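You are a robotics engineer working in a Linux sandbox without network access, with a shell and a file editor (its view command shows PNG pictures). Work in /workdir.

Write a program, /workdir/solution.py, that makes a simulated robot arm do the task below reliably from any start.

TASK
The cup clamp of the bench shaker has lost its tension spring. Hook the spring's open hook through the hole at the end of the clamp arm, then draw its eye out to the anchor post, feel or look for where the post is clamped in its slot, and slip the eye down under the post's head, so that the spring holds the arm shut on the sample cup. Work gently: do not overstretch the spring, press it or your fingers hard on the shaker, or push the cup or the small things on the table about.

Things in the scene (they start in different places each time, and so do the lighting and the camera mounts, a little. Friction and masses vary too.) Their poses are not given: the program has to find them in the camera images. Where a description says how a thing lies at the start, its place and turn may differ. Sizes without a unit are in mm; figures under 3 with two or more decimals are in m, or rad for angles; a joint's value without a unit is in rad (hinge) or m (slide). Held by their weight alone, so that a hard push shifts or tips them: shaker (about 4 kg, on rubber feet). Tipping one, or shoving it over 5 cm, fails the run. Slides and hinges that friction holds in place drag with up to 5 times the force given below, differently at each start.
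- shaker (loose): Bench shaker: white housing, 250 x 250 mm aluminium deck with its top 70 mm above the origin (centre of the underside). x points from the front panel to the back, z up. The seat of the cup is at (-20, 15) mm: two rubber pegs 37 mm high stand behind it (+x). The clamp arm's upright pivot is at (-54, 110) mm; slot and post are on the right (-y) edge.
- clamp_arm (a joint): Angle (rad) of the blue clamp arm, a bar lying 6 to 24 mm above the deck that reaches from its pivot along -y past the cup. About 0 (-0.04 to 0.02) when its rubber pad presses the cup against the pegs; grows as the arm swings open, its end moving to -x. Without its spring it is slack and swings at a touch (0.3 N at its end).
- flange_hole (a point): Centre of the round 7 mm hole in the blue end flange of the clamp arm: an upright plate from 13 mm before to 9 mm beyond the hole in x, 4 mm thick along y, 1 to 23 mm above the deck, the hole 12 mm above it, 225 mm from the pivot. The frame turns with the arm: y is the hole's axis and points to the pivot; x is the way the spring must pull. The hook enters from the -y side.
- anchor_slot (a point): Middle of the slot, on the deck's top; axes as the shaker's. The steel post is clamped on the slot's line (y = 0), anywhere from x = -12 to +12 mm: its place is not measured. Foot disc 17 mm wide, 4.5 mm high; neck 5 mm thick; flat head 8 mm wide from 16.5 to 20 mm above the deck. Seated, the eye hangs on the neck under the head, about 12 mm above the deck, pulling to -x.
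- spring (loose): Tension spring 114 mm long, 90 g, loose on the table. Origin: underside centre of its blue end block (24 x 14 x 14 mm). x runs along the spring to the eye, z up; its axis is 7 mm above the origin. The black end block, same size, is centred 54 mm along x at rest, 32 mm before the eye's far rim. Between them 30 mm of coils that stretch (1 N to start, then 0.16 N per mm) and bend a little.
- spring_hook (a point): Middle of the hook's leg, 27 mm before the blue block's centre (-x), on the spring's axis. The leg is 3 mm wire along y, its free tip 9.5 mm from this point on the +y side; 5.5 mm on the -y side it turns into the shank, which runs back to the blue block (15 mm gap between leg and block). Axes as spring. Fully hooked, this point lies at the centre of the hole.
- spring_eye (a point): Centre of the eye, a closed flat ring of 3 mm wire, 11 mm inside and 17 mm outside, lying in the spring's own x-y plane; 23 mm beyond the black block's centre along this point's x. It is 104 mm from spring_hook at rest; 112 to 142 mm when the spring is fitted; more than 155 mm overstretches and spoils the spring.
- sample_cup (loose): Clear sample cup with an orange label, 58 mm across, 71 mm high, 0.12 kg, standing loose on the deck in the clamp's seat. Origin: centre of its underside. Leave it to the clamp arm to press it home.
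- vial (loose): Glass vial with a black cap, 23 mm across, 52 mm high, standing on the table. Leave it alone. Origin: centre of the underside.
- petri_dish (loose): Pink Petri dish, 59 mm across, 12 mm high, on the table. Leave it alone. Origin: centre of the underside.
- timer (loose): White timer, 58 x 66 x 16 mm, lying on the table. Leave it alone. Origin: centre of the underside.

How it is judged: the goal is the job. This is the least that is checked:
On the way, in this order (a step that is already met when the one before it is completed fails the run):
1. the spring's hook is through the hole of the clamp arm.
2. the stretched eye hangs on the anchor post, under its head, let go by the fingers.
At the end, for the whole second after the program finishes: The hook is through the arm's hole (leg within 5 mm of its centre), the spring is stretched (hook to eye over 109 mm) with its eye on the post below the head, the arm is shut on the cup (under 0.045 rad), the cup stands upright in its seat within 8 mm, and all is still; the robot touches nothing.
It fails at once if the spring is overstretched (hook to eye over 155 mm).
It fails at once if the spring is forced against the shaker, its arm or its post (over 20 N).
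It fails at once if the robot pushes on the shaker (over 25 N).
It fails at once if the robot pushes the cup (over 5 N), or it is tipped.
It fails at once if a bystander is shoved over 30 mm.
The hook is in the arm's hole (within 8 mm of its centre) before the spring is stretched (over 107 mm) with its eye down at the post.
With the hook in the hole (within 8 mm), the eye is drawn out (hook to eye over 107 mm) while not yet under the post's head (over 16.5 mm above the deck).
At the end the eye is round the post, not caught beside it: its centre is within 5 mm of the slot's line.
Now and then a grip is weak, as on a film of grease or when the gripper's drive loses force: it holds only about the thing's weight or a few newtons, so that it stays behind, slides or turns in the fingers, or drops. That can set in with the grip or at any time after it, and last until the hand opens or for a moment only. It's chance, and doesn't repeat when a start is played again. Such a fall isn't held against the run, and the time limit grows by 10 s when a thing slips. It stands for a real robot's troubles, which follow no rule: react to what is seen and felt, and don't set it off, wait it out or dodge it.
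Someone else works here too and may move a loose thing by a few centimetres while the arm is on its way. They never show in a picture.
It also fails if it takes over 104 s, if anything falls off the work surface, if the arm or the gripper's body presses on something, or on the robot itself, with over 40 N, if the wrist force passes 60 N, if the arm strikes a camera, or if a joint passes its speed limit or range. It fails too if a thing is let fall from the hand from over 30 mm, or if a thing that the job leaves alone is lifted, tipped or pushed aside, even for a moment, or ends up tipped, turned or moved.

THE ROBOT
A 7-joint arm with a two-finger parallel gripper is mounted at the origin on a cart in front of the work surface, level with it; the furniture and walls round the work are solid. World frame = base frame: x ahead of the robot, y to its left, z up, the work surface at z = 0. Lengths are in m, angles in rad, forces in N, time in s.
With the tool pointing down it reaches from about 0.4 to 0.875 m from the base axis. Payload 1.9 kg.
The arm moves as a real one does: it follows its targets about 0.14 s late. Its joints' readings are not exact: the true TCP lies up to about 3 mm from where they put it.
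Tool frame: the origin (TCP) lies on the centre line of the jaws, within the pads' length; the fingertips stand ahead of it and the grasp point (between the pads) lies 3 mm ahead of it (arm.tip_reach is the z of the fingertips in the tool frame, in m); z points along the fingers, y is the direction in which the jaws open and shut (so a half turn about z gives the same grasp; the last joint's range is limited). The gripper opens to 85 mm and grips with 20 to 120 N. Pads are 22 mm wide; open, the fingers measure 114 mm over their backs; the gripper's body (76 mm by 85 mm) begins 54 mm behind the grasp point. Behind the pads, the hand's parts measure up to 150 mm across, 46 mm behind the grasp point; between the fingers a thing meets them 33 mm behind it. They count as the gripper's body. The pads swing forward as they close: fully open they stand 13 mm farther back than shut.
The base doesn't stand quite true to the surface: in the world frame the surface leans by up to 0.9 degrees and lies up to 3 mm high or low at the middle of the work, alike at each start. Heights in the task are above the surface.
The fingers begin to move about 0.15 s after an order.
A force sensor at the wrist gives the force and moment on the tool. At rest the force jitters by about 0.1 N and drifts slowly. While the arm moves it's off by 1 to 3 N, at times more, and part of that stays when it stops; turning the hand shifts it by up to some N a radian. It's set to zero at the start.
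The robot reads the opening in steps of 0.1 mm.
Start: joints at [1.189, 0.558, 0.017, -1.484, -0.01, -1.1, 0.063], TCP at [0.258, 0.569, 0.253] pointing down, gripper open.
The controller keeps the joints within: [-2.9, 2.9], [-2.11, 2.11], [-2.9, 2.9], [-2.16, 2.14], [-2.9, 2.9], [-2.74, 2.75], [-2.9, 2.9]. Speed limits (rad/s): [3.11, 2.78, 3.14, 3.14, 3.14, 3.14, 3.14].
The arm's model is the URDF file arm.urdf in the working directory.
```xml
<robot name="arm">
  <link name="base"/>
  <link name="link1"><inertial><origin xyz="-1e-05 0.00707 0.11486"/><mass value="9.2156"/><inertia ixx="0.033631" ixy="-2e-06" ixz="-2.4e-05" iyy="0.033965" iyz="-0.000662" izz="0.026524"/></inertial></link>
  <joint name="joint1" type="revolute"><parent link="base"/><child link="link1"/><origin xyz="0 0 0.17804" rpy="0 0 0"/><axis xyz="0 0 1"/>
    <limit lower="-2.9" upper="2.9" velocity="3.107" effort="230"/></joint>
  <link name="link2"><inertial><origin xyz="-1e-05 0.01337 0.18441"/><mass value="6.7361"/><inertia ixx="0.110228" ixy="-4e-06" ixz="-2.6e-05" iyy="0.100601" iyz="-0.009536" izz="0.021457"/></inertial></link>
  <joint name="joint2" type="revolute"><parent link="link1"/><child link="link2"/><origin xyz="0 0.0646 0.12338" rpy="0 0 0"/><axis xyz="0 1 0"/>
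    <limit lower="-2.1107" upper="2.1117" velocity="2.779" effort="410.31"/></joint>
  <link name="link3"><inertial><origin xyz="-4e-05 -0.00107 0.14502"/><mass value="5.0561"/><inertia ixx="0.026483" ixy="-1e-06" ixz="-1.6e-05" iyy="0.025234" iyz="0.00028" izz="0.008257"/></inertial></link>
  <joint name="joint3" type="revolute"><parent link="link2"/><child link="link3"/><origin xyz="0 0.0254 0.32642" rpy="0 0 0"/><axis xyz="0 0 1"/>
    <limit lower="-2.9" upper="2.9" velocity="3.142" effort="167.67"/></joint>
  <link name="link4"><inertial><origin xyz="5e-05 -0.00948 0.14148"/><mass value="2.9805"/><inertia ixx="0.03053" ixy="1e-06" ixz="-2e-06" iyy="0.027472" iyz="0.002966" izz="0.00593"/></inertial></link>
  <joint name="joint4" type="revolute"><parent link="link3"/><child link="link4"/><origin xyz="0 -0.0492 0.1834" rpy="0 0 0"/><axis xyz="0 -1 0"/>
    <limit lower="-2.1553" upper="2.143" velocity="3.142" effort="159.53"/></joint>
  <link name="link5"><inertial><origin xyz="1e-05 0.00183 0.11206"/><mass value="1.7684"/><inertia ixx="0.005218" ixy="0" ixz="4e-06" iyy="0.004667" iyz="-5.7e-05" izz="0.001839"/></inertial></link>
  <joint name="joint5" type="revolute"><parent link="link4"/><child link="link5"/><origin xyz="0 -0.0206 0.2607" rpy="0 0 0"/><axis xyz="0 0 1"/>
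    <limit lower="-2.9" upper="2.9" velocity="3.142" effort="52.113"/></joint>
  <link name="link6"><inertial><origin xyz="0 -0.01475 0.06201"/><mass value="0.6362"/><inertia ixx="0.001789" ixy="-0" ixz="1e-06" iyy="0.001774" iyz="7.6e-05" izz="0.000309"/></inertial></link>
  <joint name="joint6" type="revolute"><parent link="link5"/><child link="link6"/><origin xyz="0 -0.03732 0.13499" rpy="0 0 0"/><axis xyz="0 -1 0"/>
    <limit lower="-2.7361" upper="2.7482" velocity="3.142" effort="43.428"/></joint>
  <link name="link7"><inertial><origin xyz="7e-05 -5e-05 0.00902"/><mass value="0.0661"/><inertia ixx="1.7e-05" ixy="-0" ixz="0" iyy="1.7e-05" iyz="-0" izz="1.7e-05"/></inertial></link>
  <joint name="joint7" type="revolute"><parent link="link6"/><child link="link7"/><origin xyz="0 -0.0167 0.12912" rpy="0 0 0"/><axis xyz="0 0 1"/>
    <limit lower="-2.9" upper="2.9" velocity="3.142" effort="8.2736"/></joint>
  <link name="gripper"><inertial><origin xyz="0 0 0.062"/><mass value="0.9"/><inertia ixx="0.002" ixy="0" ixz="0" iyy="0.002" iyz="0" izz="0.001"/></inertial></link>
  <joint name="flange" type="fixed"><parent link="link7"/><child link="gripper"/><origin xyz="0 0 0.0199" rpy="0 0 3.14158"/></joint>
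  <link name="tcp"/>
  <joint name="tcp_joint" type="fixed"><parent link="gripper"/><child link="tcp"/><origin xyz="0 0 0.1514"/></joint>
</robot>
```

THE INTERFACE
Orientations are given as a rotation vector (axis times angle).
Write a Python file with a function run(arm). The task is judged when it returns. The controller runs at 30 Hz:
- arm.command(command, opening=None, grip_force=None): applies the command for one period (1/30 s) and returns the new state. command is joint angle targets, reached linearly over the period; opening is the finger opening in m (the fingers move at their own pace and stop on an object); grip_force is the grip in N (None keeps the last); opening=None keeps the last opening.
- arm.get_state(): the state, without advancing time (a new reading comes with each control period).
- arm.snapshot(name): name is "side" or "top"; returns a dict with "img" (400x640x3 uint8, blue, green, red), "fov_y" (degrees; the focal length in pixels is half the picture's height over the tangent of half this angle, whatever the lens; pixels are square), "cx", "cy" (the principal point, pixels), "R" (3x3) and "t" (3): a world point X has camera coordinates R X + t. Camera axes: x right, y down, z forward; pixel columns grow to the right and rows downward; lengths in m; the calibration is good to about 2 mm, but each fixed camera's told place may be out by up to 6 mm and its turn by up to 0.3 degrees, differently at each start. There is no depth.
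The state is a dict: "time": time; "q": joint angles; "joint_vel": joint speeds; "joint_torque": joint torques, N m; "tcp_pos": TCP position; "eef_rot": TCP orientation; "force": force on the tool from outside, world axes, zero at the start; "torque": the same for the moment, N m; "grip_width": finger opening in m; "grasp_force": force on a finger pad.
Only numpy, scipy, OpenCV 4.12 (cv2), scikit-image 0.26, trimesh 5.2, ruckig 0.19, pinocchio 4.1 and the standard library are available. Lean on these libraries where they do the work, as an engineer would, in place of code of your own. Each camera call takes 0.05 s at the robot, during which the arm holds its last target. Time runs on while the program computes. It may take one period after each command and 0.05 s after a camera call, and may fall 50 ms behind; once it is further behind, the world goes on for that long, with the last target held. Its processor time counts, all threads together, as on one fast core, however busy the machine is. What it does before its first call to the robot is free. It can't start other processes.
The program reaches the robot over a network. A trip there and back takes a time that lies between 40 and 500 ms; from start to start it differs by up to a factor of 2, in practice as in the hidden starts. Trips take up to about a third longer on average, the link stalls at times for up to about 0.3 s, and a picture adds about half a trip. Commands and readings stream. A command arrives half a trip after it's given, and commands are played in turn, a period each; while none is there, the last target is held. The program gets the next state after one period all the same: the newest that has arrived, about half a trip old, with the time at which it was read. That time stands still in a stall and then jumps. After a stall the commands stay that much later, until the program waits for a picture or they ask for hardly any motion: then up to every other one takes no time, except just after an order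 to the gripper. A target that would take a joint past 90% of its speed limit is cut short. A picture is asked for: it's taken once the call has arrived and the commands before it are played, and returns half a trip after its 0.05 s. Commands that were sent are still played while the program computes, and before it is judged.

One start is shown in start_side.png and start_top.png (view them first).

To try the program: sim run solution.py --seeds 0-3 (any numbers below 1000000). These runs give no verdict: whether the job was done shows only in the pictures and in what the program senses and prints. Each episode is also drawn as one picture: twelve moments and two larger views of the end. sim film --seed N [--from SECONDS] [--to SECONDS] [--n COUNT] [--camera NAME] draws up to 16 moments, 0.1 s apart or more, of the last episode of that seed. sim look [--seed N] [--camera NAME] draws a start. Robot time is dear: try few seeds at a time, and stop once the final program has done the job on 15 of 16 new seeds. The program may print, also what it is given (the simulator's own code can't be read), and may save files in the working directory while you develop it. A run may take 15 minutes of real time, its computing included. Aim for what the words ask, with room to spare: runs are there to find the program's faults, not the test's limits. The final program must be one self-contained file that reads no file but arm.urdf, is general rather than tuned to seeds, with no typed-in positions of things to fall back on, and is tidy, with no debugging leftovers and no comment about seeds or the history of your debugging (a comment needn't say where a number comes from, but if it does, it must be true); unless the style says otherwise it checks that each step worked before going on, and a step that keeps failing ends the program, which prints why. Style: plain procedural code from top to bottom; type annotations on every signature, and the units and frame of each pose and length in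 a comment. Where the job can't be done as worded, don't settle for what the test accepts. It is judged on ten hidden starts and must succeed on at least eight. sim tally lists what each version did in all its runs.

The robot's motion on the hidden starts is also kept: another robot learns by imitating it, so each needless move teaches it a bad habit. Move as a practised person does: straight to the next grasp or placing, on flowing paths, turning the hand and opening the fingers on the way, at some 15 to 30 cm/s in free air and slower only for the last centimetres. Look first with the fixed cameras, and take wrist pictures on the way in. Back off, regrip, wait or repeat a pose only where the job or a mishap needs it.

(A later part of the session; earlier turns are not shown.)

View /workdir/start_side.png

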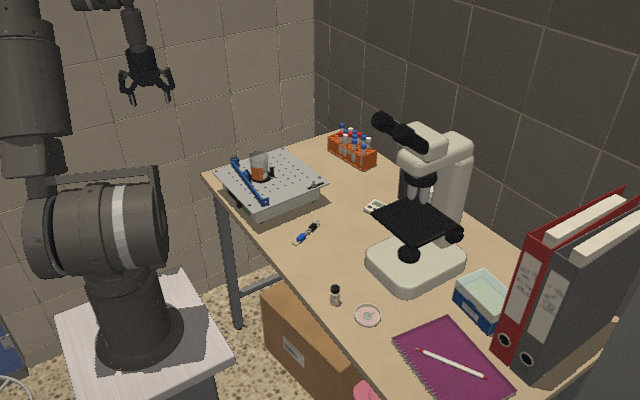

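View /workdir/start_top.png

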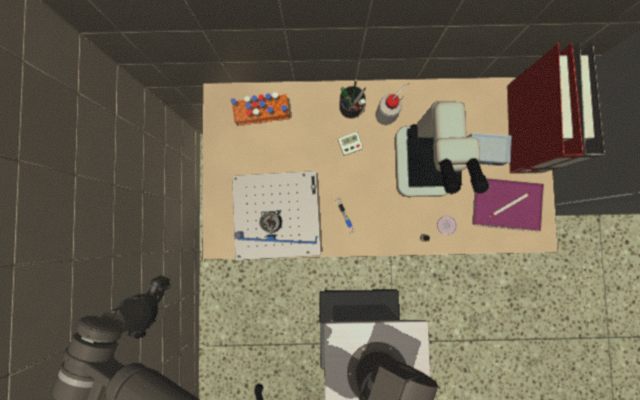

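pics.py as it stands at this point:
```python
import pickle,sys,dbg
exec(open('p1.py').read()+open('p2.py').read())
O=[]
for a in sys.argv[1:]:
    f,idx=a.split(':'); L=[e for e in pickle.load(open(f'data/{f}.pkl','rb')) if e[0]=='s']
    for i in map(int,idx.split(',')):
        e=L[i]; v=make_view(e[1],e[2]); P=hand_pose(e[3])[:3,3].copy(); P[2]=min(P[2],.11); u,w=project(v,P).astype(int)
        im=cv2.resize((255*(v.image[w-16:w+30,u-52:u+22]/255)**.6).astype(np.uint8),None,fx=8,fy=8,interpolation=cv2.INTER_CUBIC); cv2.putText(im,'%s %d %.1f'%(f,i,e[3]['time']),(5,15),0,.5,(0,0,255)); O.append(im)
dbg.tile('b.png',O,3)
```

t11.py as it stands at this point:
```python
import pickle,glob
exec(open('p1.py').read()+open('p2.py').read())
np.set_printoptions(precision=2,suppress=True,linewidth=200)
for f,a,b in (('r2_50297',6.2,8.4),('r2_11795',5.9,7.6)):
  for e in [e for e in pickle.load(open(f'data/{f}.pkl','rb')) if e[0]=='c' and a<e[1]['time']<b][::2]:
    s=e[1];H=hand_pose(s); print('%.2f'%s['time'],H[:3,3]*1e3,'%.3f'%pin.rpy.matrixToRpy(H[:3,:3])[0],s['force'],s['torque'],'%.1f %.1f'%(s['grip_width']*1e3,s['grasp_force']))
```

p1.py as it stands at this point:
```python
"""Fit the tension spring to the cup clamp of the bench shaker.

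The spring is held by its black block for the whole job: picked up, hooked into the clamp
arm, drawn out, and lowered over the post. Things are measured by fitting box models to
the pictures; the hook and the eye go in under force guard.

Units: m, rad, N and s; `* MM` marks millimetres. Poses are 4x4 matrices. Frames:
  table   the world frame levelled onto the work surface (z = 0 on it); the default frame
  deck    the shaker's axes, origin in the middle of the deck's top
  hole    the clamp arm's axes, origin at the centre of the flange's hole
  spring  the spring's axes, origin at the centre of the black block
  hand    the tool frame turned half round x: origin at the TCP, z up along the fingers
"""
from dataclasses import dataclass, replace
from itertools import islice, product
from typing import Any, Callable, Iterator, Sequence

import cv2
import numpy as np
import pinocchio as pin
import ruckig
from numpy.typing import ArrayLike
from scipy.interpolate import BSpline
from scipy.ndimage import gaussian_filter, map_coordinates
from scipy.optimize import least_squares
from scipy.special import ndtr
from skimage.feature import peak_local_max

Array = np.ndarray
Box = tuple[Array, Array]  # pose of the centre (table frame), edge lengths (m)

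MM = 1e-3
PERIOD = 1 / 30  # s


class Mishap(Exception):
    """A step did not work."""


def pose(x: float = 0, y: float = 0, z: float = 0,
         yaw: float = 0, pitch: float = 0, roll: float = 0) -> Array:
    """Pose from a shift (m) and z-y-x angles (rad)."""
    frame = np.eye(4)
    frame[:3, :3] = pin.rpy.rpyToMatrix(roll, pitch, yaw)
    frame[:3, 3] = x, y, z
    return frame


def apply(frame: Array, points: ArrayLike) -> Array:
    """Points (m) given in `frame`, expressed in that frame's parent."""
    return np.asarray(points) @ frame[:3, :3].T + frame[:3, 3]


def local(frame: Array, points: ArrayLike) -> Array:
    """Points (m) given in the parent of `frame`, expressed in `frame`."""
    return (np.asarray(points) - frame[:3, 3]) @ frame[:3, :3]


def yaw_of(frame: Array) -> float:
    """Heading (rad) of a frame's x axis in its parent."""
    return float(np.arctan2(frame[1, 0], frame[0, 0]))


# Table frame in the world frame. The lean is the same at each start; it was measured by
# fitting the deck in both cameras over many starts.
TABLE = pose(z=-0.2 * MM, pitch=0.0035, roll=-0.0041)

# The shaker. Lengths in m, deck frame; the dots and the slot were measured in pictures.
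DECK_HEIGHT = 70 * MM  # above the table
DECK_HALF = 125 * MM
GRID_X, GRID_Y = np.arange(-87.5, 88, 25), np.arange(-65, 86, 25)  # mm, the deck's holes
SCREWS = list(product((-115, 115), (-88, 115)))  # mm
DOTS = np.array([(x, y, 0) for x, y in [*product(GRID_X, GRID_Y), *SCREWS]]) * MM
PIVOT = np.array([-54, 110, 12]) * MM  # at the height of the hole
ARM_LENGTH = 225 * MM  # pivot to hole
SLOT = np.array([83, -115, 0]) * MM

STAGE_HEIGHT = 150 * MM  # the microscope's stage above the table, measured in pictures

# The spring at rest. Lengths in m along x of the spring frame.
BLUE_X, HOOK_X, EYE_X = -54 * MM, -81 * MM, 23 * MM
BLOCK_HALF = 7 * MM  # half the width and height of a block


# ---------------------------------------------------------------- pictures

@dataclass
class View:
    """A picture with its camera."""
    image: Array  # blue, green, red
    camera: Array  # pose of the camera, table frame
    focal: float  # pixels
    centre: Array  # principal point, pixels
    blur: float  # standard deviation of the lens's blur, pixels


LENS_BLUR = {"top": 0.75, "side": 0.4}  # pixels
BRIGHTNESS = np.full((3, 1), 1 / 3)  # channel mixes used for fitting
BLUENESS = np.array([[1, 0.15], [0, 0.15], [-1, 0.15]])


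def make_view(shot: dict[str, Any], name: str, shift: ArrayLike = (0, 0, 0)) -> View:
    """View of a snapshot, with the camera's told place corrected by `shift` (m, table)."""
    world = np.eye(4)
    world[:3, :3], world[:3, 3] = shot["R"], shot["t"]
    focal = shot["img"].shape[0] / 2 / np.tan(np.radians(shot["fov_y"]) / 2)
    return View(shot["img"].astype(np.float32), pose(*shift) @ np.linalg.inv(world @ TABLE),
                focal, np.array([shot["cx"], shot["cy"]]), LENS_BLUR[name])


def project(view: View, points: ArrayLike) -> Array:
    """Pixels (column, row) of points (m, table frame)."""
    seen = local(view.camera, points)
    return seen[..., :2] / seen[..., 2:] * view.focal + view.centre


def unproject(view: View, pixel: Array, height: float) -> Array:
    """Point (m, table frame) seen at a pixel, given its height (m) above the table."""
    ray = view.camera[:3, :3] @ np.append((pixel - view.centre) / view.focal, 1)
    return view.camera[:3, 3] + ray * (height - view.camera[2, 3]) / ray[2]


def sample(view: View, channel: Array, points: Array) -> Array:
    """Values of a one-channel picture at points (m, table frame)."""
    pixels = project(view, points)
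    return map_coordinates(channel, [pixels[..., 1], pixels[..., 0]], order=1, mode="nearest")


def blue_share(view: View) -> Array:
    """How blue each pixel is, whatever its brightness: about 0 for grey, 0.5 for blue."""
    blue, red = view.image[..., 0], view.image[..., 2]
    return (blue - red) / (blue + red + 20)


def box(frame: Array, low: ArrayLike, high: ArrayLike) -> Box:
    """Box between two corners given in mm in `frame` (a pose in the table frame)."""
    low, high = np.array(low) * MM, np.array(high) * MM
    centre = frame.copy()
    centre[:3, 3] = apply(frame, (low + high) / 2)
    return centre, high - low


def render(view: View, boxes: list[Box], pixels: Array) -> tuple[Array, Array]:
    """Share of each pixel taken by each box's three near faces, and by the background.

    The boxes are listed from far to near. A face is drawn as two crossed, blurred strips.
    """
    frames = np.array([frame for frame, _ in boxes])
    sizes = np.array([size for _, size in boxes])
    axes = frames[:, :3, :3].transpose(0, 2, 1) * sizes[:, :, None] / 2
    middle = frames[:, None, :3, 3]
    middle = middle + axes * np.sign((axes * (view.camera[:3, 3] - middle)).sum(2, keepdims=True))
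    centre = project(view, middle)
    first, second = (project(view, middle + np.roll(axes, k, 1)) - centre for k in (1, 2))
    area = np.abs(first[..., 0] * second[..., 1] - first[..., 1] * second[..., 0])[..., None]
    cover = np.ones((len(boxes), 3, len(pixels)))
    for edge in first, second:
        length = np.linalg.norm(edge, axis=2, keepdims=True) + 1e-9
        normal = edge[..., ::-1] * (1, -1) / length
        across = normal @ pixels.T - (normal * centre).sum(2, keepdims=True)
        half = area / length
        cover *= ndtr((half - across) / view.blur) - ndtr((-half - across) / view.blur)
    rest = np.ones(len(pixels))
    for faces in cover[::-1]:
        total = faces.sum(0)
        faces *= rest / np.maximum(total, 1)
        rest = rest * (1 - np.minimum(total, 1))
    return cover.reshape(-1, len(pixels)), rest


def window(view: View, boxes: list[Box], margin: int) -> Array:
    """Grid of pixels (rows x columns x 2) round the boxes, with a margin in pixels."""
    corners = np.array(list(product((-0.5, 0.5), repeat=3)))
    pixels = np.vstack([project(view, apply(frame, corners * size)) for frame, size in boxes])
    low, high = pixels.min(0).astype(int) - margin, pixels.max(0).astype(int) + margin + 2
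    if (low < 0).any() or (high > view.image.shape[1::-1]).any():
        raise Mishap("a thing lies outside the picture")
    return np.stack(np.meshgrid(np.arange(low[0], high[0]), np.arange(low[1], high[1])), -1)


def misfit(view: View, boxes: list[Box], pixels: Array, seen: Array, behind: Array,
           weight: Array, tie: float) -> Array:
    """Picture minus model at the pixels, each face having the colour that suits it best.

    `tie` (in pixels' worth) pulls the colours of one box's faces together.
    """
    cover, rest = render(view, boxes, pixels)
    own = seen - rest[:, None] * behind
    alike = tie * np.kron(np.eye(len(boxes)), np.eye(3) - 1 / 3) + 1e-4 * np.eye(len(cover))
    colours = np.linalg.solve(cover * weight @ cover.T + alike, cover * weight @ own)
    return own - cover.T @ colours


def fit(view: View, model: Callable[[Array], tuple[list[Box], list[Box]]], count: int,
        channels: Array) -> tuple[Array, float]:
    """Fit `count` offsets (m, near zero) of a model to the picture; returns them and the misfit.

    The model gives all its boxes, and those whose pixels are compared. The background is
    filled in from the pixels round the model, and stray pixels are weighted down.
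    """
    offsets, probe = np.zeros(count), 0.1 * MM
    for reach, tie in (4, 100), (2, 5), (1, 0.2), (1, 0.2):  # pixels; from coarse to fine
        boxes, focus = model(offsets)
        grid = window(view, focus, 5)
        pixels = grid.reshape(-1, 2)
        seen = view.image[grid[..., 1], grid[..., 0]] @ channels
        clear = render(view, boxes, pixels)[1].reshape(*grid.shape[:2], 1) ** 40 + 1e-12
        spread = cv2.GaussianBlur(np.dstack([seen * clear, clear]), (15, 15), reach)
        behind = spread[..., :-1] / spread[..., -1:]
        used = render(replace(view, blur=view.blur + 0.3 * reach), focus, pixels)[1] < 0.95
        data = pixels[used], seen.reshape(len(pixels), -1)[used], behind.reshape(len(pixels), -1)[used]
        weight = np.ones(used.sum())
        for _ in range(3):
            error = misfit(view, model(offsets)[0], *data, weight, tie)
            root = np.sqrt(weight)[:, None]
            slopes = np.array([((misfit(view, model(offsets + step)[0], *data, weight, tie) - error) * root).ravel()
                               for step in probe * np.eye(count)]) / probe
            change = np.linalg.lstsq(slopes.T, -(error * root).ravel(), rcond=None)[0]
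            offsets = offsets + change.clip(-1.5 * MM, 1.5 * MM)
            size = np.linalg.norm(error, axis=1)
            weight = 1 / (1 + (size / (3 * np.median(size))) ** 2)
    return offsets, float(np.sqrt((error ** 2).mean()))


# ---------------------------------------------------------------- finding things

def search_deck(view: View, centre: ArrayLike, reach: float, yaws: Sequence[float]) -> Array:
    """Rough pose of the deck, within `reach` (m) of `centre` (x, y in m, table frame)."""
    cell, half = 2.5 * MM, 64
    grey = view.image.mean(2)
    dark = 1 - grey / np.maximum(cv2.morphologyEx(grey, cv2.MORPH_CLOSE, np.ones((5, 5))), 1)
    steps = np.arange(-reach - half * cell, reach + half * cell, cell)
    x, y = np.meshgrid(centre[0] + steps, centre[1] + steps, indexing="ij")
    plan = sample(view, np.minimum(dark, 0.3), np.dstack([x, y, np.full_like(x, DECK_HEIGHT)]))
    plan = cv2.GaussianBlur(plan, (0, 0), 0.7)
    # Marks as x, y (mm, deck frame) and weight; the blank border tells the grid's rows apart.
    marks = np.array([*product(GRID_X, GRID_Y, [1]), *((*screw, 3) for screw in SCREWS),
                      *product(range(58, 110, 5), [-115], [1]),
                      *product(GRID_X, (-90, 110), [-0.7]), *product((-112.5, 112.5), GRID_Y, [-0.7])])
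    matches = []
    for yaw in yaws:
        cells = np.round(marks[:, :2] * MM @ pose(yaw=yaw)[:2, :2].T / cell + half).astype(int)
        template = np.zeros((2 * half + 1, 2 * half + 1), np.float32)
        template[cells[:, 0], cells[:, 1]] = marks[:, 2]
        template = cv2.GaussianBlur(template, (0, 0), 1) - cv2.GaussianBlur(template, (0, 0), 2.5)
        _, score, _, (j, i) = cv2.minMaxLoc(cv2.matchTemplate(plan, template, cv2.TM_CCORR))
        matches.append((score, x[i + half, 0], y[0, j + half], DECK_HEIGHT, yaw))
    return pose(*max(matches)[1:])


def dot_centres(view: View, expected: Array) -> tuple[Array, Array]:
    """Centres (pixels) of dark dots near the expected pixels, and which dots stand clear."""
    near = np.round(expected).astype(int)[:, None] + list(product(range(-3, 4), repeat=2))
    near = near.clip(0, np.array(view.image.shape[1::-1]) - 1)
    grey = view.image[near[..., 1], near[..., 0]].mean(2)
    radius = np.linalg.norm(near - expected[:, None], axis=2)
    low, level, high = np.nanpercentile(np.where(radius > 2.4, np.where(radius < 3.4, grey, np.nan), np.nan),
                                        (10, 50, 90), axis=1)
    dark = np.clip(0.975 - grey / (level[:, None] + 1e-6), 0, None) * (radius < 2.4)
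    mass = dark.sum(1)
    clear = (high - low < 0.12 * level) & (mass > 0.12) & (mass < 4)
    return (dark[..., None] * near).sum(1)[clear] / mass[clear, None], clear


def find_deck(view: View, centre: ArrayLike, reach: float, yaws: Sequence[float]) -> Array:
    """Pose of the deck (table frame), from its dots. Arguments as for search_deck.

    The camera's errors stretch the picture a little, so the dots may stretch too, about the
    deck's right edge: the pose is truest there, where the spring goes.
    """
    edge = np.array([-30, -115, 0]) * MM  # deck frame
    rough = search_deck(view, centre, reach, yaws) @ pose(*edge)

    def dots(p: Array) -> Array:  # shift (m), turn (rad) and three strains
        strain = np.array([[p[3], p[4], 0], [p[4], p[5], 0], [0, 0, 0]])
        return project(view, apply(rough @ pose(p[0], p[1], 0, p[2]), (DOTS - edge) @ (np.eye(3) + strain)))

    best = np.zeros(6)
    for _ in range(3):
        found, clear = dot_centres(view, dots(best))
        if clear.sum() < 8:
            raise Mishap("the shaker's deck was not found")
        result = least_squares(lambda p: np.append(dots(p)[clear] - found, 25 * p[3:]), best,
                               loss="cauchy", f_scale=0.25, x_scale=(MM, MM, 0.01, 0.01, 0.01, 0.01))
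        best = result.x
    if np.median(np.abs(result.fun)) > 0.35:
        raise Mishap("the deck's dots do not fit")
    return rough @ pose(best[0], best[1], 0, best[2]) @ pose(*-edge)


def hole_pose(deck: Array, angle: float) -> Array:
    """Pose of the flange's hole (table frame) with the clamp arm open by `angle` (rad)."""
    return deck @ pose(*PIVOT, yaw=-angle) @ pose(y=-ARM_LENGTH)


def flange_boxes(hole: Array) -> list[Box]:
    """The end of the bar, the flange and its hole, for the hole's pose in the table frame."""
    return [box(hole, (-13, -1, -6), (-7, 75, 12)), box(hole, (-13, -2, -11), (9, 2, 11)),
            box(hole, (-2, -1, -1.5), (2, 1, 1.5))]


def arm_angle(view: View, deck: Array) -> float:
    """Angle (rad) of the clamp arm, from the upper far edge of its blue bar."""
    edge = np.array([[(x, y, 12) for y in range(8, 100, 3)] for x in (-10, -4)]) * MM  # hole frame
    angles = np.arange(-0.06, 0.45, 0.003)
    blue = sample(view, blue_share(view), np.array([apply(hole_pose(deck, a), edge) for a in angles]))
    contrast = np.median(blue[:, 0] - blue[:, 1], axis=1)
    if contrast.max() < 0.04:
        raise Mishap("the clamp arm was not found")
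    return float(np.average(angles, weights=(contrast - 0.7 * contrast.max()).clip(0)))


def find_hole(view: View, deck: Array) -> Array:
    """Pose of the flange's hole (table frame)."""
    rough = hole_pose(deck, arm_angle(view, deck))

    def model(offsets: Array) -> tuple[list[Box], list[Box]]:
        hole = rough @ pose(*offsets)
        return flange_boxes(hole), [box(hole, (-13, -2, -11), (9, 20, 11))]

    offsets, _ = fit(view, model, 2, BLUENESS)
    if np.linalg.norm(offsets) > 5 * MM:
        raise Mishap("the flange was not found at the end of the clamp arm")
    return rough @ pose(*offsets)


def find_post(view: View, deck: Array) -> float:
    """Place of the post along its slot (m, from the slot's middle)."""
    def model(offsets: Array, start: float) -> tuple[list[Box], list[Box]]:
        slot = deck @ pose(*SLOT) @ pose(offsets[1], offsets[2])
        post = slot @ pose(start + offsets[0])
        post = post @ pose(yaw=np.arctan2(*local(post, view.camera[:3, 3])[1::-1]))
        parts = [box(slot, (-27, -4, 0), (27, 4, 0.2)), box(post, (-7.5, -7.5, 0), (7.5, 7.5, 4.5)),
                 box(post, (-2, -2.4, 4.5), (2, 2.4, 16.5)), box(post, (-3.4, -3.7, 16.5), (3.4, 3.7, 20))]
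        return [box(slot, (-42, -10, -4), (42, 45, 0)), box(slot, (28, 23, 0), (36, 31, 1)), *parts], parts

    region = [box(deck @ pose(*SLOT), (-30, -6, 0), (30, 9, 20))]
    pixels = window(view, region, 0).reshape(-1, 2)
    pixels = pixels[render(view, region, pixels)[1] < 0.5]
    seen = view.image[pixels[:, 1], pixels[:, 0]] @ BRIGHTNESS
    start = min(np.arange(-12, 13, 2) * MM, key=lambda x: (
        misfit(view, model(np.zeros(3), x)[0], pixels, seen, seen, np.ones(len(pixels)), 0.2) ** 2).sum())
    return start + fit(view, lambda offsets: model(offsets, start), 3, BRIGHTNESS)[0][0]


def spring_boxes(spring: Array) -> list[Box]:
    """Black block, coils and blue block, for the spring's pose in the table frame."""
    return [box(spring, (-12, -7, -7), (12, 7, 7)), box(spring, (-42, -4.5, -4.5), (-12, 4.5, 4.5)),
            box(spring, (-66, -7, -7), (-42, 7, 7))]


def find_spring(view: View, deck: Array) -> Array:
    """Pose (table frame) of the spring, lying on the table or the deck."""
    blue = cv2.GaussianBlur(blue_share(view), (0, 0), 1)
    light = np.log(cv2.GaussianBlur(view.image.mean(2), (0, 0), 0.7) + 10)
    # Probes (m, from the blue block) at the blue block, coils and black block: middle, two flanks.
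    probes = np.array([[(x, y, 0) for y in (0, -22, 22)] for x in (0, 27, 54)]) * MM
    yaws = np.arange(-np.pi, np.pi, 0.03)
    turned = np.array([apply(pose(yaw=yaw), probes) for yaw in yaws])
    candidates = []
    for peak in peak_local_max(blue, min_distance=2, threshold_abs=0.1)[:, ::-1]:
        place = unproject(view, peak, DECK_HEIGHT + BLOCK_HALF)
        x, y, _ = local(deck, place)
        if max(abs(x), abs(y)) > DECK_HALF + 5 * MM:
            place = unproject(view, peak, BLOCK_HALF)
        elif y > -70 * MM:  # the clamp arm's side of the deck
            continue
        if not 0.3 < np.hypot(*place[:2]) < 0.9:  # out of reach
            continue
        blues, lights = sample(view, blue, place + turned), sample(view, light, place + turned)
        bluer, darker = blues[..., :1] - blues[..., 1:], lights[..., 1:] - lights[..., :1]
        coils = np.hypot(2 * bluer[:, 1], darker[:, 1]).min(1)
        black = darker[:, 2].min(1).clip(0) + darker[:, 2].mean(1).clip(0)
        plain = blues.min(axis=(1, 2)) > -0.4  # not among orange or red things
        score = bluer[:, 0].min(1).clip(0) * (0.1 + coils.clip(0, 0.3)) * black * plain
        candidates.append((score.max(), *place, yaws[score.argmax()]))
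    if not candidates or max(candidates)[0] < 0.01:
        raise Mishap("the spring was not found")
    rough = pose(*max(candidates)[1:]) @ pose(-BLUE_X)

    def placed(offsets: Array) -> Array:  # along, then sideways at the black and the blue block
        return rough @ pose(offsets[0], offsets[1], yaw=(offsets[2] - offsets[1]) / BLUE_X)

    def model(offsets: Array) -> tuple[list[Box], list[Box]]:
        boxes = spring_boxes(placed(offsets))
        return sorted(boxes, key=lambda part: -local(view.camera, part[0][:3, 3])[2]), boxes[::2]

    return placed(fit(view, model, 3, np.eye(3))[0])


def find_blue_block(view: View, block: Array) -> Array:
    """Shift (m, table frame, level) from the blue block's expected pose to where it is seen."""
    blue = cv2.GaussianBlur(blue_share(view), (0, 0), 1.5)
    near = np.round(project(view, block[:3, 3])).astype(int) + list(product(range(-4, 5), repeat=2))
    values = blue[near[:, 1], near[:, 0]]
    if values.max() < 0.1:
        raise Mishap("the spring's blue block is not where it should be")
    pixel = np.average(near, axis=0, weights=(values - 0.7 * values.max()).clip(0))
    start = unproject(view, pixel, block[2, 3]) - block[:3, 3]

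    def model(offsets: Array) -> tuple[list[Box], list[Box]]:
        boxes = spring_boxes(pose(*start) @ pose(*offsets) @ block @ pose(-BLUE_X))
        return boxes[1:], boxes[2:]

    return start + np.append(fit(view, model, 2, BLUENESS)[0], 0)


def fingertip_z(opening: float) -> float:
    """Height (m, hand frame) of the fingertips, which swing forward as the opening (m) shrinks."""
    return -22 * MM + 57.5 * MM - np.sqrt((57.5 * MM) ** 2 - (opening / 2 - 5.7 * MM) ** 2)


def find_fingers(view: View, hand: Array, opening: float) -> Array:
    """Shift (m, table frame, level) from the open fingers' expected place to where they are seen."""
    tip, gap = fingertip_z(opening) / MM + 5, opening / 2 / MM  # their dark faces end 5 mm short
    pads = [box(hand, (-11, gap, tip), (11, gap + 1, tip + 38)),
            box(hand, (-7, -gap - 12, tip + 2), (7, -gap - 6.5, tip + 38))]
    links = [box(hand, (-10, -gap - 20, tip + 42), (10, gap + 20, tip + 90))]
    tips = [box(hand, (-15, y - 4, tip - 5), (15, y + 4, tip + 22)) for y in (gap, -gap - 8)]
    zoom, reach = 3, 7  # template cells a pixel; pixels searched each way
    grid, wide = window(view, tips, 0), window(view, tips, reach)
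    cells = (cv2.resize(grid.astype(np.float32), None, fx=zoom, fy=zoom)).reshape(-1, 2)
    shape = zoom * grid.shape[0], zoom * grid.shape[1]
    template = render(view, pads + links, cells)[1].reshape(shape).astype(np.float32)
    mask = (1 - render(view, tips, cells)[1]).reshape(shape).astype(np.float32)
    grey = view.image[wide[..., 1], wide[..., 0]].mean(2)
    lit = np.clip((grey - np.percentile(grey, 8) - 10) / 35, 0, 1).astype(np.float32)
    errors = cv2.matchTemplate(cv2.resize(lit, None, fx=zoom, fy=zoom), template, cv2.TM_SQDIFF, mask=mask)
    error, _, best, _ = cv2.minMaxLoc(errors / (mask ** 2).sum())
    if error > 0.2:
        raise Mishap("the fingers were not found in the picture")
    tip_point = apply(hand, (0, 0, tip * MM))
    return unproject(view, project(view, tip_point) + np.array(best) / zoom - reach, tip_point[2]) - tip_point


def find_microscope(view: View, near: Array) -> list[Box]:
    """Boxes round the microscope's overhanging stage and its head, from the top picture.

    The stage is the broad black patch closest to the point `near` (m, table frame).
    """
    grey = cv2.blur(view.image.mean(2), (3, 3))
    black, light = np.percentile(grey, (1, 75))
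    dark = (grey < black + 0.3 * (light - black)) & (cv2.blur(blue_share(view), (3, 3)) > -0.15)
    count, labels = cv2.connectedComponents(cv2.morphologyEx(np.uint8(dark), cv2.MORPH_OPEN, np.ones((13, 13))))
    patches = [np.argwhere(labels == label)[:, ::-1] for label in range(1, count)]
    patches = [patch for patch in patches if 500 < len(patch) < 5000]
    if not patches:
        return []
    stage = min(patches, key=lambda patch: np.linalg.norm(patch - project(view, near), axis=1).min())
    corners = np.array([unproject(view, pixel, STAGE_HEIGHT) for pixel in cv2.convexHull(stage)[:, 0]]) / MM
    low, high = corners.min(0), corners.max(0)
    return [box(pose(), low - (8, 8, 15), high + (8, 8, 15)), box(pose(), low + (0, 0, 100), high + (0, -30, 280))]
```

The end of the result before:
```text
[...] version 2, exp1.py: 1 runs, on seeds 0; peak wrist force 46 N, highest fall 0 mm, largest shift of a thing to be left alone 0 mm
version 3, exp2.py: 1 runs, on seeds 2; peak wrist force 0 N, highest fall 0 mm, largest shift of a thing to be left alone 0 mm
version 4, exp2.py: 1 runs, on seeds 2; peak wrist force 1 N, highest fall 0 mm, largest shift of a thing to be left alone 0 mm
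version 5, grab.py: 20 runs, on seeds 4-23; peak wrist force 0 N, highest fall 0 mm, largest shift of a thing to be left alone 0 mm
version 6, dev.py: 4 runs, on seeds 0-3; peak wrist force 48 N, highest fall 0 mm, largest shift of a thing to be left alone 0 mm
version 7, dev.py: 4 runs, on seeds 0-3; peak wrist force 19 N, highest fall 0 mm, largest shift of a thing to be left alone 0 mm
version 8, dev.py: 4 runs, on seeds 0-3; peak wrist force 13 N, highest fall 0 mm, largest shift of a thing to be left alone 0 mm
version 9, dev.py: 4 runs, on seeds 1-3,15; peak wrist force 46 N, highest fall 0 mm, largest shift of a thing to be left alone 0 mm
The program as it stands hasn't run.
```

```bash
cd /workdir && export OMP_NUM_THREADS=1 OPENBLAS_NUM_THREADS=1; cat > t15.py <<'E'
import pickle,sys
exec(open('p1.py').read()+open('p2.py').read())
np.set_printoptions(precision=3,suppress=True)
L=[e for e in pickle.load(open('data/r3_13938.pkl','rb')) if e[0]=='s']
print([(i,round(e[3]['time'],1)) for i,e in enumerate(L)])
v=make_view(L[0][1],'top'); deck=find_deck(v,(0.62,0.15),0.3,np.arange(-.4,.41,.025)); print(deck[:3,3])
e=L[-1]; v=make_view(e[1],'side'); deck=find_deck(v,deck[:2,3],.06,[yaw_of(deck)]); s=find_spring(v,deck); print(deck[:3,3],s[:3,3],yaw_of(s))
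cv2.imwrite('a.png',cv2.resize(e[1]['img'],None,fx=2,fy=2))
E
python t15.py; python pics.py r3_13938:1,2,3,4,5,6,7,8,9
```

View /workdir/a.png

View /workdir/b.png

```text
[(0, 0.2), (1, 4.2), (2, 13.0), (3, 16.2), (4, 18.9), (5, 27.7), (6, 34.0), (7, 40.0), (8, 46.1), (9, 49.0), (10, 50.5)]
[0.488 0.267 0.07 ]
[0.486 0.262 0.07 ] [ 0.632 -0.439  0.007] -1.5406668521468216
```

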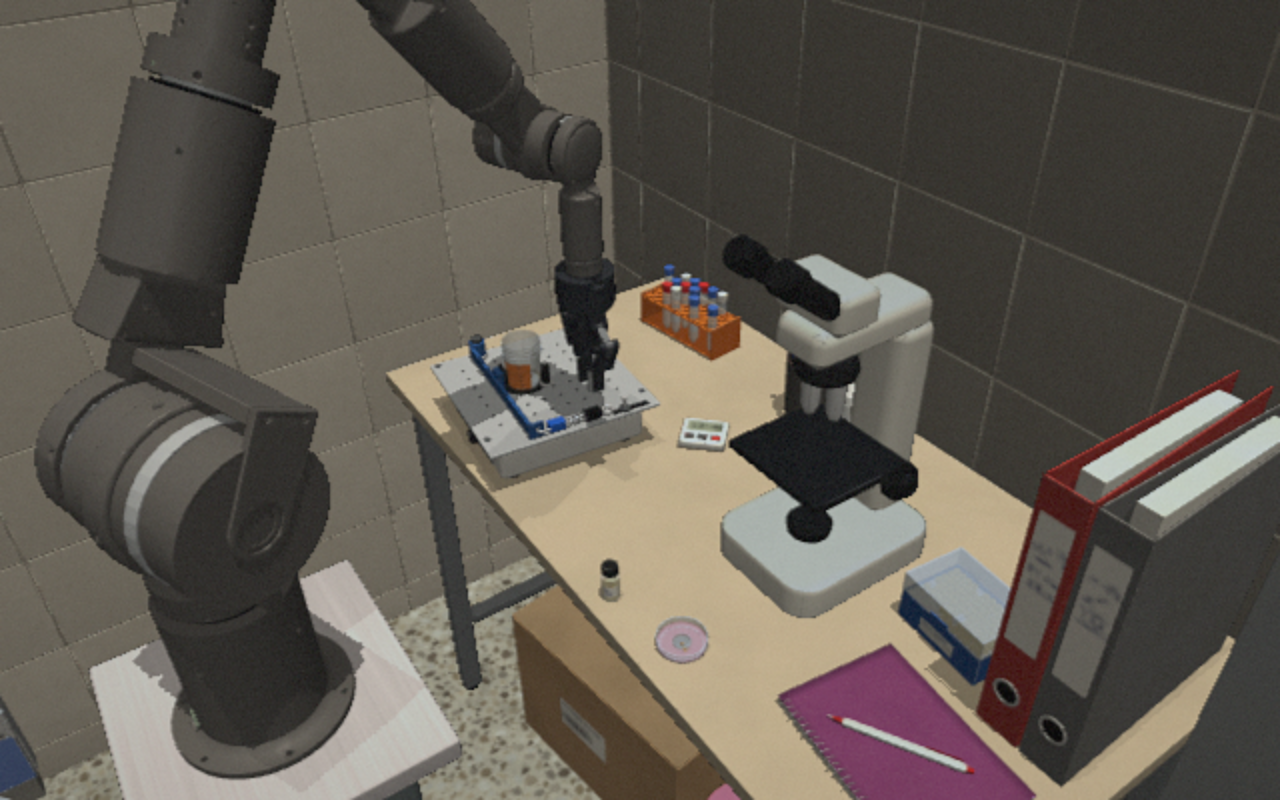

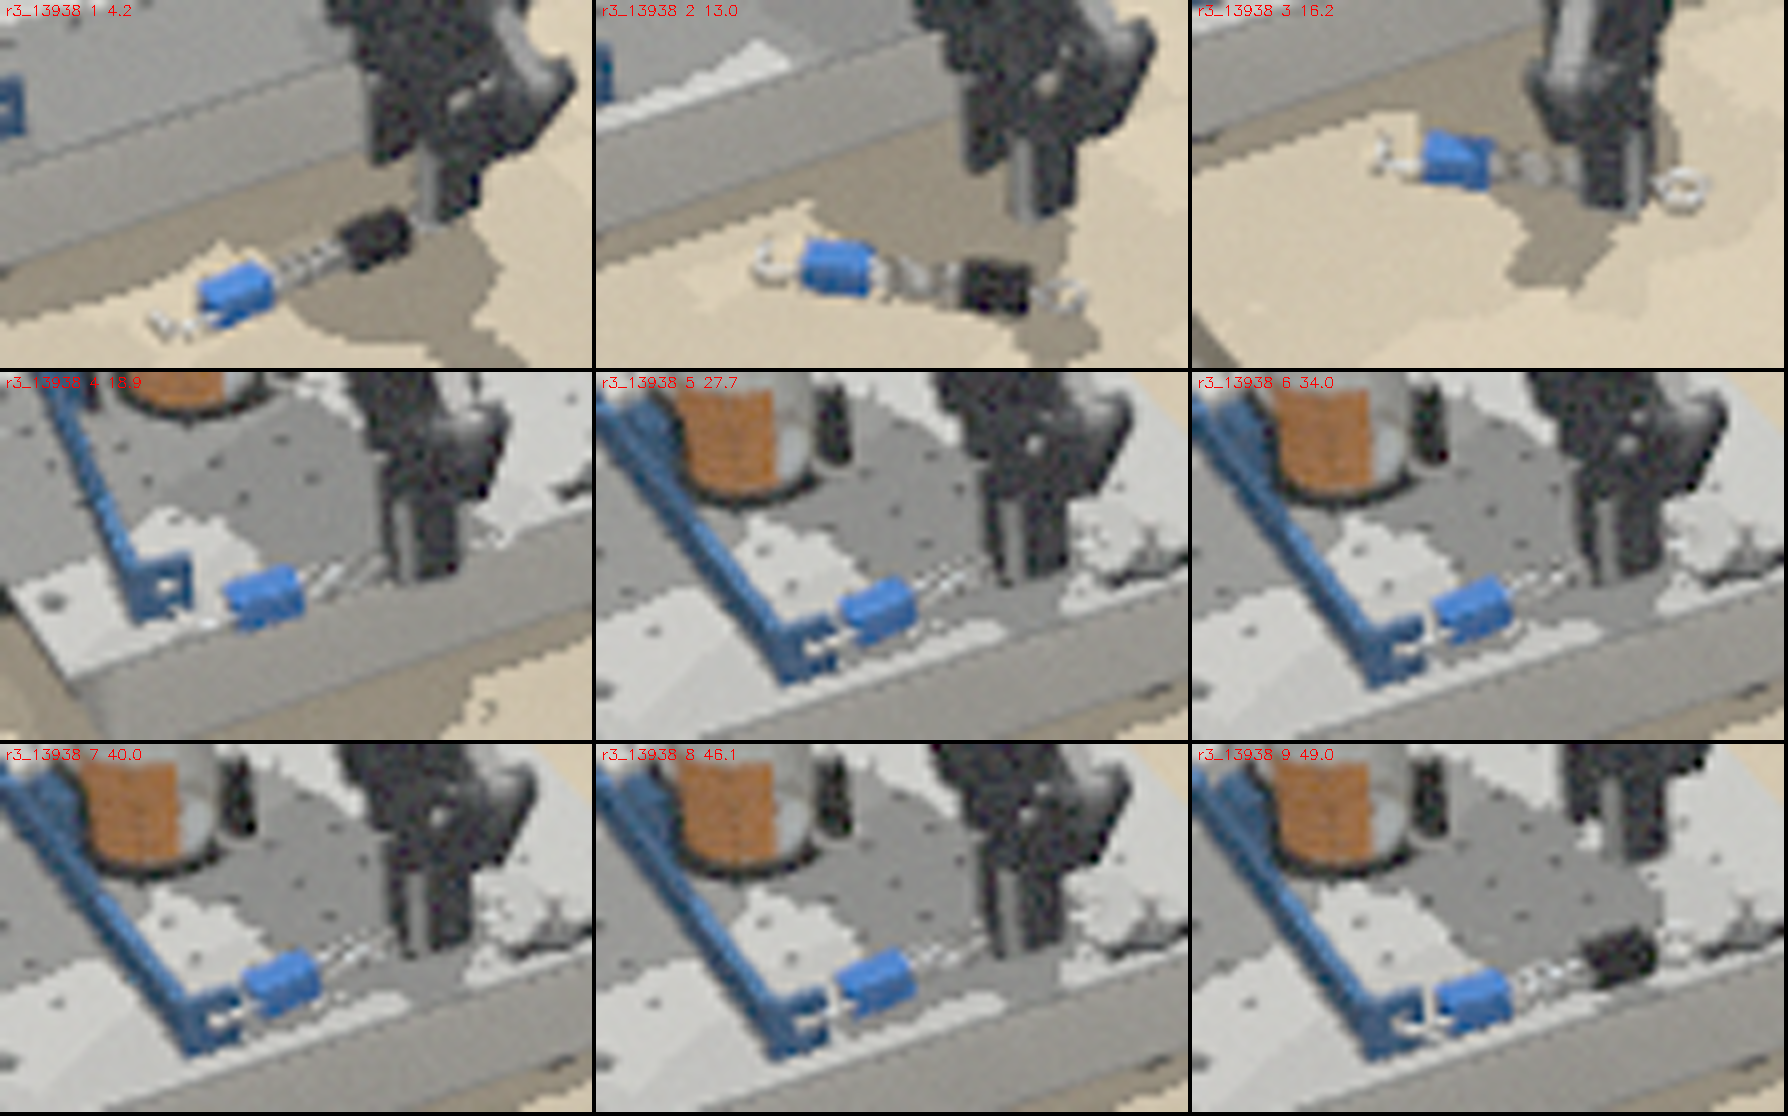

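```bash
cd /workdir && export OMP_NUM_THREADS=1 OPENBLAS_NUM_THREADS=1; ls data | grep -v '^g' | tr '\n' ' '; cat > t16.py <<'E'
import pickle,sys
exec(open('p1.py').read()+open('p2.py').read()+open('p3.py').read())
np.set_printoptions(precision=1,suppress=True,linewidth=200)
for f in sys.argv[1:]:
    L=[e for e in pickle.load(open(f'data/{f}.pkl','rb')) if e[0]=='s']
    v=make_view(L[0][1],'top'); deck0=find_deck(v,(0.62,0.15),0.3,np.arange(-.4,.41,.025)); print(f,deck0[:2,3]*1e3,'yaw %.1f'%(yaw_of(deck0)*1e3))
    sh=None
    for i,e in enumerate(L[1:],1):
        st=e[3]; H=hand_pose(st)
        if sh is None:
            v=make_view(e[1],'side'); sh=-find_fingers(v,H,st['grip_width'])
        v=make_view(e[1],'side',sh); deck=find_deck(v,deck0[:2,3],.04,[yaw_of(deck0)])
        s='%d t%.1f w%.1f deckedge %s yaw %.1f'%(i,st['time'],st['grip_width']*1e3,apply(deck,(-.03,-.115,0))[:2]*1e3,yaw_of(deck)*1e3)
        if 0.011<st['grip_width']<.016:
            if H[2,3]<.05: hz=.007-H[2,3]; blk=H@pose(BLUE_X,0,hz)
            else: blk=H@pose(BLUE_X,0,hz-BLUE_SAG,pitch=-.07)
            try: s+=' hand in deck %s yaw %.0f blue %s'%(local(deck,H[:3,3])*1e3,(yaw_of(H)-yaw_of(deck))*1e3,find_blue_block(v,blk)@H[:3,:3]*1e3)
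            except Mishap as m: s+=str(m)
        print(s)
E
python t16.py r3_13938 r3_64438 r3_63934 r3_50297 r2_11795 r2_64438 r2_63934
```

```text
decks.pkl e1.pkl e2.pkl e3_11795.pkl e3_50297.pkl e3_63934.pkl e3_64438.pkl r1_11795.pkl r1_50297.pkl r1_63934.pkl r1_64438.pkl r2_11795.pkl r2_50297.pkl r2_63934.pkl r2_64438.pkl r3_13938.pkl r3_50297.pkl r3_63934.pkl r3_64438.pkl r3_13938 [488.4 266.5] yaw -108.8
1 t4.2 w26.0 deckedge [445.4 153.6] yaw -111.0
2 t13.0 w26.0 deckedge [445.3 153.6] yaw -110.9
3 t16.2 w13.2 deckedge [445.3 153.7] yaw -112.1 hand in deck [  23.8 -191.3  -45.1] yaw -700 blue [-0.3  0.9 -0. ]
4 t18.9 w13.2 deckedge [445.3 153.6] yaw -111.5 hand in deck [  -6.7 -145.    34.1] yaw -134 blue [ 0.  -1.3 -0. ]
5 t27.7 w13.2 deckedge [445.1 153.7] yaw -112.4 hand in deck [  27.8 -114.6   38.1] yaw 1 blue [-1.2 -2.6 -0. ]
6 t34.0 w13.2 deckedge [445.1 153.7] yaw -111.9 hand in deck [  27.4 -113.8   38. ] yaw 0 blue [-1.1 -2.9  0. ]
7 t40.0 w13.2 deckedge [444.9 153.4] yaw -113.6 hand in deck [  27.9 -114.2   38.1] yaw 2 blue [-1.2 -2.7 -0. ]
8 t46.1 w13.2 deckedge [445.1 153.7] yaw -110.9 hand in deck [  27.1 -113.6   37.9] yaw -2 blue [-1.2 -3.   0. ]
9 t49.0 w26.0 deckedge [445.  153.4] yaw -112.9
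10 t50.5 w26.0 deckedge [445.  153.4] yaw -112.7
r3_64438 [550.9 306.5] yaw -98.7
1 t4.1 w26.0 deckedge [502.5 195.1] yaw -94.7
2 t6.5 w13.2 deckedge [502.5 195.1] yaw -94.6 hand in deck [  72.8 -285.5  -45.1] yaw 1 blue [-0.6 -1.1  0. ]
3 t9.3 w13.2 deckedge [502.5 195.3] yaw -96.2 hand in deck [  -6.4 -143.    34. ] yaw -135 blue [-1.1  0.3 -0. ]
4 t18.7 w13.2 deckedge [502.5 195.1] yaw -94.9 hand in deck [  28.2 -115.5   38.7] yaw -2 blue [-2.4 -1.7  0. ]
5 t25.1 w13.2 deckedge [502.8 195.2] yaw -93.6 hand in deck [  28.1 -116.1   38.5] yaw -2 blue [-2.3 -1.4  0. ]
6 t32.6 w26.0 deckedge [502.6 195.1] yaw -94.5
r3_63934 [572.2 376.8] yaw 20.6
1 t4.3 w26.0 deckedge [542.4 263.5] yaw 23.0
2 t6.8 w13.2 deckedge [542.4 263.6] yaw 22.8 hand in deck [ -34.6 -389.9  -45.2] yaw -164 blue [-0.4 -0.   0. ]
3 t10.2 w13.2 deckedge [542.3 264.2] yaw 23.5 hand in deck [   3.5 -142.9   33.9] yaw -98 blue [ 0.  -0.1 -0. ]
4 t20.4 w13.2 deckedge [542.6 264. ] yaw 26.1 hand in deck [  27.  -115.6   38. ] yaw -1 blue [-2.3 -3.5 -0. ]
5 t27.9 w26.0 deckedge [542.5 263.6] yaw 22.4
r3_50297 [539.2 233.5] yaw 107.4
1 t4.5 w26.0 deckedge [522.2 108.7] yaw 106.4
2 t7.6 w13.4 deckedge [522.2 108.6] yaw 106.9 hand in deck [  49.8 -257.4  -42.4] yaw -530 blue [-0.1 -0.8 -0.1]
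3 t10.5 w13.4 deckedge [522.2 108.4] yaw 106.1 hand in deck [  -0.  -140.6   36.7] yaw -113 blue [-1.8 -1.7  0. ]
4 t19.0 w13.3 deckedge [521.9 108.3] yaw 106.2 hand in deck [  29.9 -113.4   40. ] yaw -1 blue [-2.3 -3.4  0. ]
5 t25.1 w13.3 deckedge [521.9 108.2] yaw 105.6 hand in deck [  30.  -112.7   39.9] yaw 2 blue [-2.5 -3.   0. ]
6 t31.1 w13.3 deckedge [521.8 108.1] yaw 105.8 hand in deck [  30.  -113.2   40. ] yaw -1 blue [-2.6 -3.2  0. ]
7 t37.2 w13.3 deckedge [521.8 108.3] yaw 105.6 hand in deck [  29.9 -113.3   40. ] yaw -1 blue [-2.4 -3.1  0. ]
8 t40.4 w26.0 deckedge [521.8 108.2] yaw 104.9
9 t42.1 w26.0 deckedge [521.8 108.3] yaw 104.6
10 t44.4 w13.3 deckedge [521.7 108.2] yaw 105.1 hand in deck [  31.1 -110.1   24.7] yaw -11 blue [ 3.8  4.  -0. ]
11 t51.9 w26.0 deckedge [522.  108.4] yaw 106.2
r2_11795 [580.  237.9] yaw -120.5
1 t4.4 w26.0 deckedge [530.8 127. ] yaw -119.7
2 t6.9 w13.2 deckedge [531.  126.9] yaw -120.3 hand in deck [ -60.  -245.   -45.2] yaw 167 blue [ 2.1  1.7 -0. ]
3 t9.7 w13.2 deckedge [530.9 126.9] yaw -118.5 hand in deck [ -13.8 -146.3   34. ] yaw -156 blue [ 1.4  1.7 -0. ]
4 t12.1 w13.2 deckedge [531.1 127.1] yaw -118.8 hand in deck [ -11.2 -125.9   33.9] yaw -160 blue [ 1.3  1.2 -0. ]
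5 t16.8 w13.2 deckedge [530.8 126.7] yaw -119.2the spring's blue block is not where it should be
6 t30.1 w26.0 deckedge [530.8 127. ] yaw -119.2
r2_64438 [550.9 306.5] yaw -98.7
1 t4.0 w26.0 deckedge [500.9 194.4] yaw -95.0
2 t6.7 w13.1 deckedge [500.9 194.4] yaw -94.8 hand in deck [  71.4 -287.7  -45.2] yaw -4 blue [ 1.2 -2.  -0. ]
3 t9.5 w13.1 deckedge [500.8 194.7] yaw -96.2 hand in deck [  -8.2 -141.9   34. ] yaw -134 blue [ 0.3 -1.3 -0. ]
4 t11.5 w13.1 deckedge [500.9 194.7] yaw -95.7 hand in deck [  -5.9 -123.5   34. ] yaw -145 blue [ 0.4 -1.2 -0. ]
5 t15.8 w13.1 deckedge [501.2 194.8] yaw -93.1 hand in deck [  62.3 -110.5   40. ] yaw 3 blue [-30.7  -9.    0. ]
6 t21.6 w13.1 deckedge [501.2 194.8] yaw -93.3 hand in deck [  62.9 -109.    40. ] yaw 3 blue [-31.6 -10.1  -0. ]
7 t27.5 w13.1 deckedge [501.2 194.9] yaw -93.4the spring's blue block is not where it should be
8 t33.5 w13.1 deckedge [501.2 194.8] yaw -93.2the spring's blue block is not where it should be
9 t40.1 w13.1 deckedge [501.1 194.8] yaw -93.7 hand in deck [  64.4 -105.2   40. ] yaw 2 blue [-11.5  -6.5   0. ]
10 t54.1 w26.0 deckedge [501.  194.4] yaw -94.4
r2_63934 [572.2 376.8] yaw 20.6
1 t4.5 w26.0 deckedge [540.9 262.8] yaw 22.5
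2 t7.2 w13.1 deckedge [540.9 262.7] yaw 22.9 hand in deck [ -36.3 -391.7  -44.7] yaw -166 blue [ 1.1 -1.6 -0. ]
3 t10.0 w13.1 deckedge [541.2 263.2] yaw 24.8 hand in deck [   2.  -140.3   34.5] yaw -99 blue [ 1.  -1.2  0. ]
4 t12.2 w13.1 deckedge [541. 263.] yaw 26.4 hand in deck [   2.9 -119.9   34.2] yaw -106 blue [-0.2 -2.4  0. ]
5 t16.2 w13.1 deckedge [541.4 263.6] yaw 25.9 hand in deck [  57.1 -113.    41.1] yaw -2 blue [-29.5  -8.7   0.1]
6 t29.4 w26.0 deckedge [540.9 263.2] yaw 23.3
```

```bash
cd /workdir && export OMP_NUM_THREADS=1 OPENBLAS_NUM_THREADS=1; python - <<'E'
s=open('p1.py').read()
s=s.replace('''def find_spring(view: View, deck: Array) -> Array:
    """Pose (table frame) of the spring, lying on the table or the deck."""''','''def find_spring(view: View, deck: Array, centre: Array, reach: float) -> Array:
    """Pose of the spring on the table or the deck, within `reach` (m) of `centre` (table frame)."""''')
s=s.replace('''        if not 0.3 < np.hypot(*place[:2]) < 0.9:  # out of reach
''','''        if np.hypot(*(place - centre)[:2]) > reach or not 0.3 < np.hypot(*place[:2]) < 0.9:
''')
open('p1.py','w').write(s)
E
cat > t17.py <<'E'
import pickle,sys,glob
src=open('p1.py').read().replace("    if not candidates or max","    print(np.array(sorted(candidates)[::-1][:3])[:,:3].round(3).tolist())\n    if not candidates or max")
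exec(src+open('p2.py').read())
for f,idx in (('r3_13938',(0,1,2,9,10)),('r3_50297',(0,1,8,9,11)),('r3_64438',(6,)),('r3_63934',(5,))):
    L=[e for e in pickle.load(open(f'data/{f}.pkl','rb')) if e[0]=='s']
    v=make_view(L[0][1],'top'); deck=find_deck(v,(0.62,0.15),0.3,np.arange(-.4,.41,.025))
    for i in idx:
        v=make_view(L[i][1],L[i][2]); d=find_deck(v,deck[:2,3],.06,[yaw_of(deck)]); print(f,i,end=' '); find_spring(v,d,d[:3,3],2)
E
python t17.py; cat t9.py
```

```text
r3_13938 0 [[0.217, 0.453, 0.117], [0.035, 0.391, 0.202], [0.03, 0.388, 0.19]]
r3_13938 1 [[0.522, 0.455, 0.116], [0.303, 0.389, 0.175], [0.267, 0.383, 0.158]]
r3_13938 2 [[0.609, 0.453, 0.112], [0.276, 0.393, 0.199], [0.179, 0.385, 0.162]]
r3_13938 9 [[0.37, 0.453, 0.156], [0.246, 0.419, 0.186], [0.226, 0.412, 0.153]]
r3_13938 10 [[0.346, 0.632, -0.386], [0.34, 0.451, 0.157], [0.237, 0.419, 0.186]]
r3_50297 0 [[0.495, 0.566, 0.004], [0.094, 0.834, 0.093], [0.081, 0.462, 0.118]]
r3_50297 1 [[0.544, 0.57, -0.006], [0.292, 0.472, 0.123], [0.259, 0.476, 0.11]]
r3_50297 8 [[0.221, 0.537, 0.111], [0.179, 0.503, 0.123], [0.156, 0.502, 0.14]]
r3_50297 9 [[0.246, 0.539, 0.109], [0.208, 0.629, -0.407], [0.117, 0.645, -0.388]]
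r3_50297 11 [[0.26, 0.544, 0.111], [0.213, 0.505, 0.101], [0.171, 0.502, 0.135]]
r3_64438 6 [[0.294, 0.525, 0.213], [0.192, 0.635, -0.395], [0.18, 0.662, -0.326]]
r3_63934 5 [[0.236, 0.557, 0.269], [0.166, 0.522, 0.277], [0.144, 0.646, -0.374]]
import pickle,glob,sys,time
exec(open('p1.py').read()+open('p2.py').read()+open('p3.py').read())
np.set_printoptions(precision=2,suppress=True,linewidth=200)
class Stop(Exception): pass
def glide(*a): raise Stop
for f in sorted(glob.glob('data/g*.pkl')):
    d=pickle.load(open(f,'rb'))
    class A: snapshot=lambda n:d[n][0]
    r=Robot(A,{'time':0},None,np.eye(4),None); sc=survey(r); t1=time.process_time()
    p,g=free_place(sc); t2=time.process_time(); aw=np.linalg.norm(p[:3,3]-sc.spring[:3,3])*1e3
    print(f,sc.spring[:2,3]*1e3,'D %.0f'%(-local(sc.deck,sc.spring[:3,3])[1]*1e3-125),'away %.0f roll %.2f side %.0f t %.2f'%(aw,pin.rpy.matrixToRpy(g[0][:3,:3])[0],local(g[-1],g[0][:3,3])[1]*1e3,t2-t1))
    if aw:
        try: rake_out(r,sc)
        except Stop: pass
        except Mishap as e: print(e)
```

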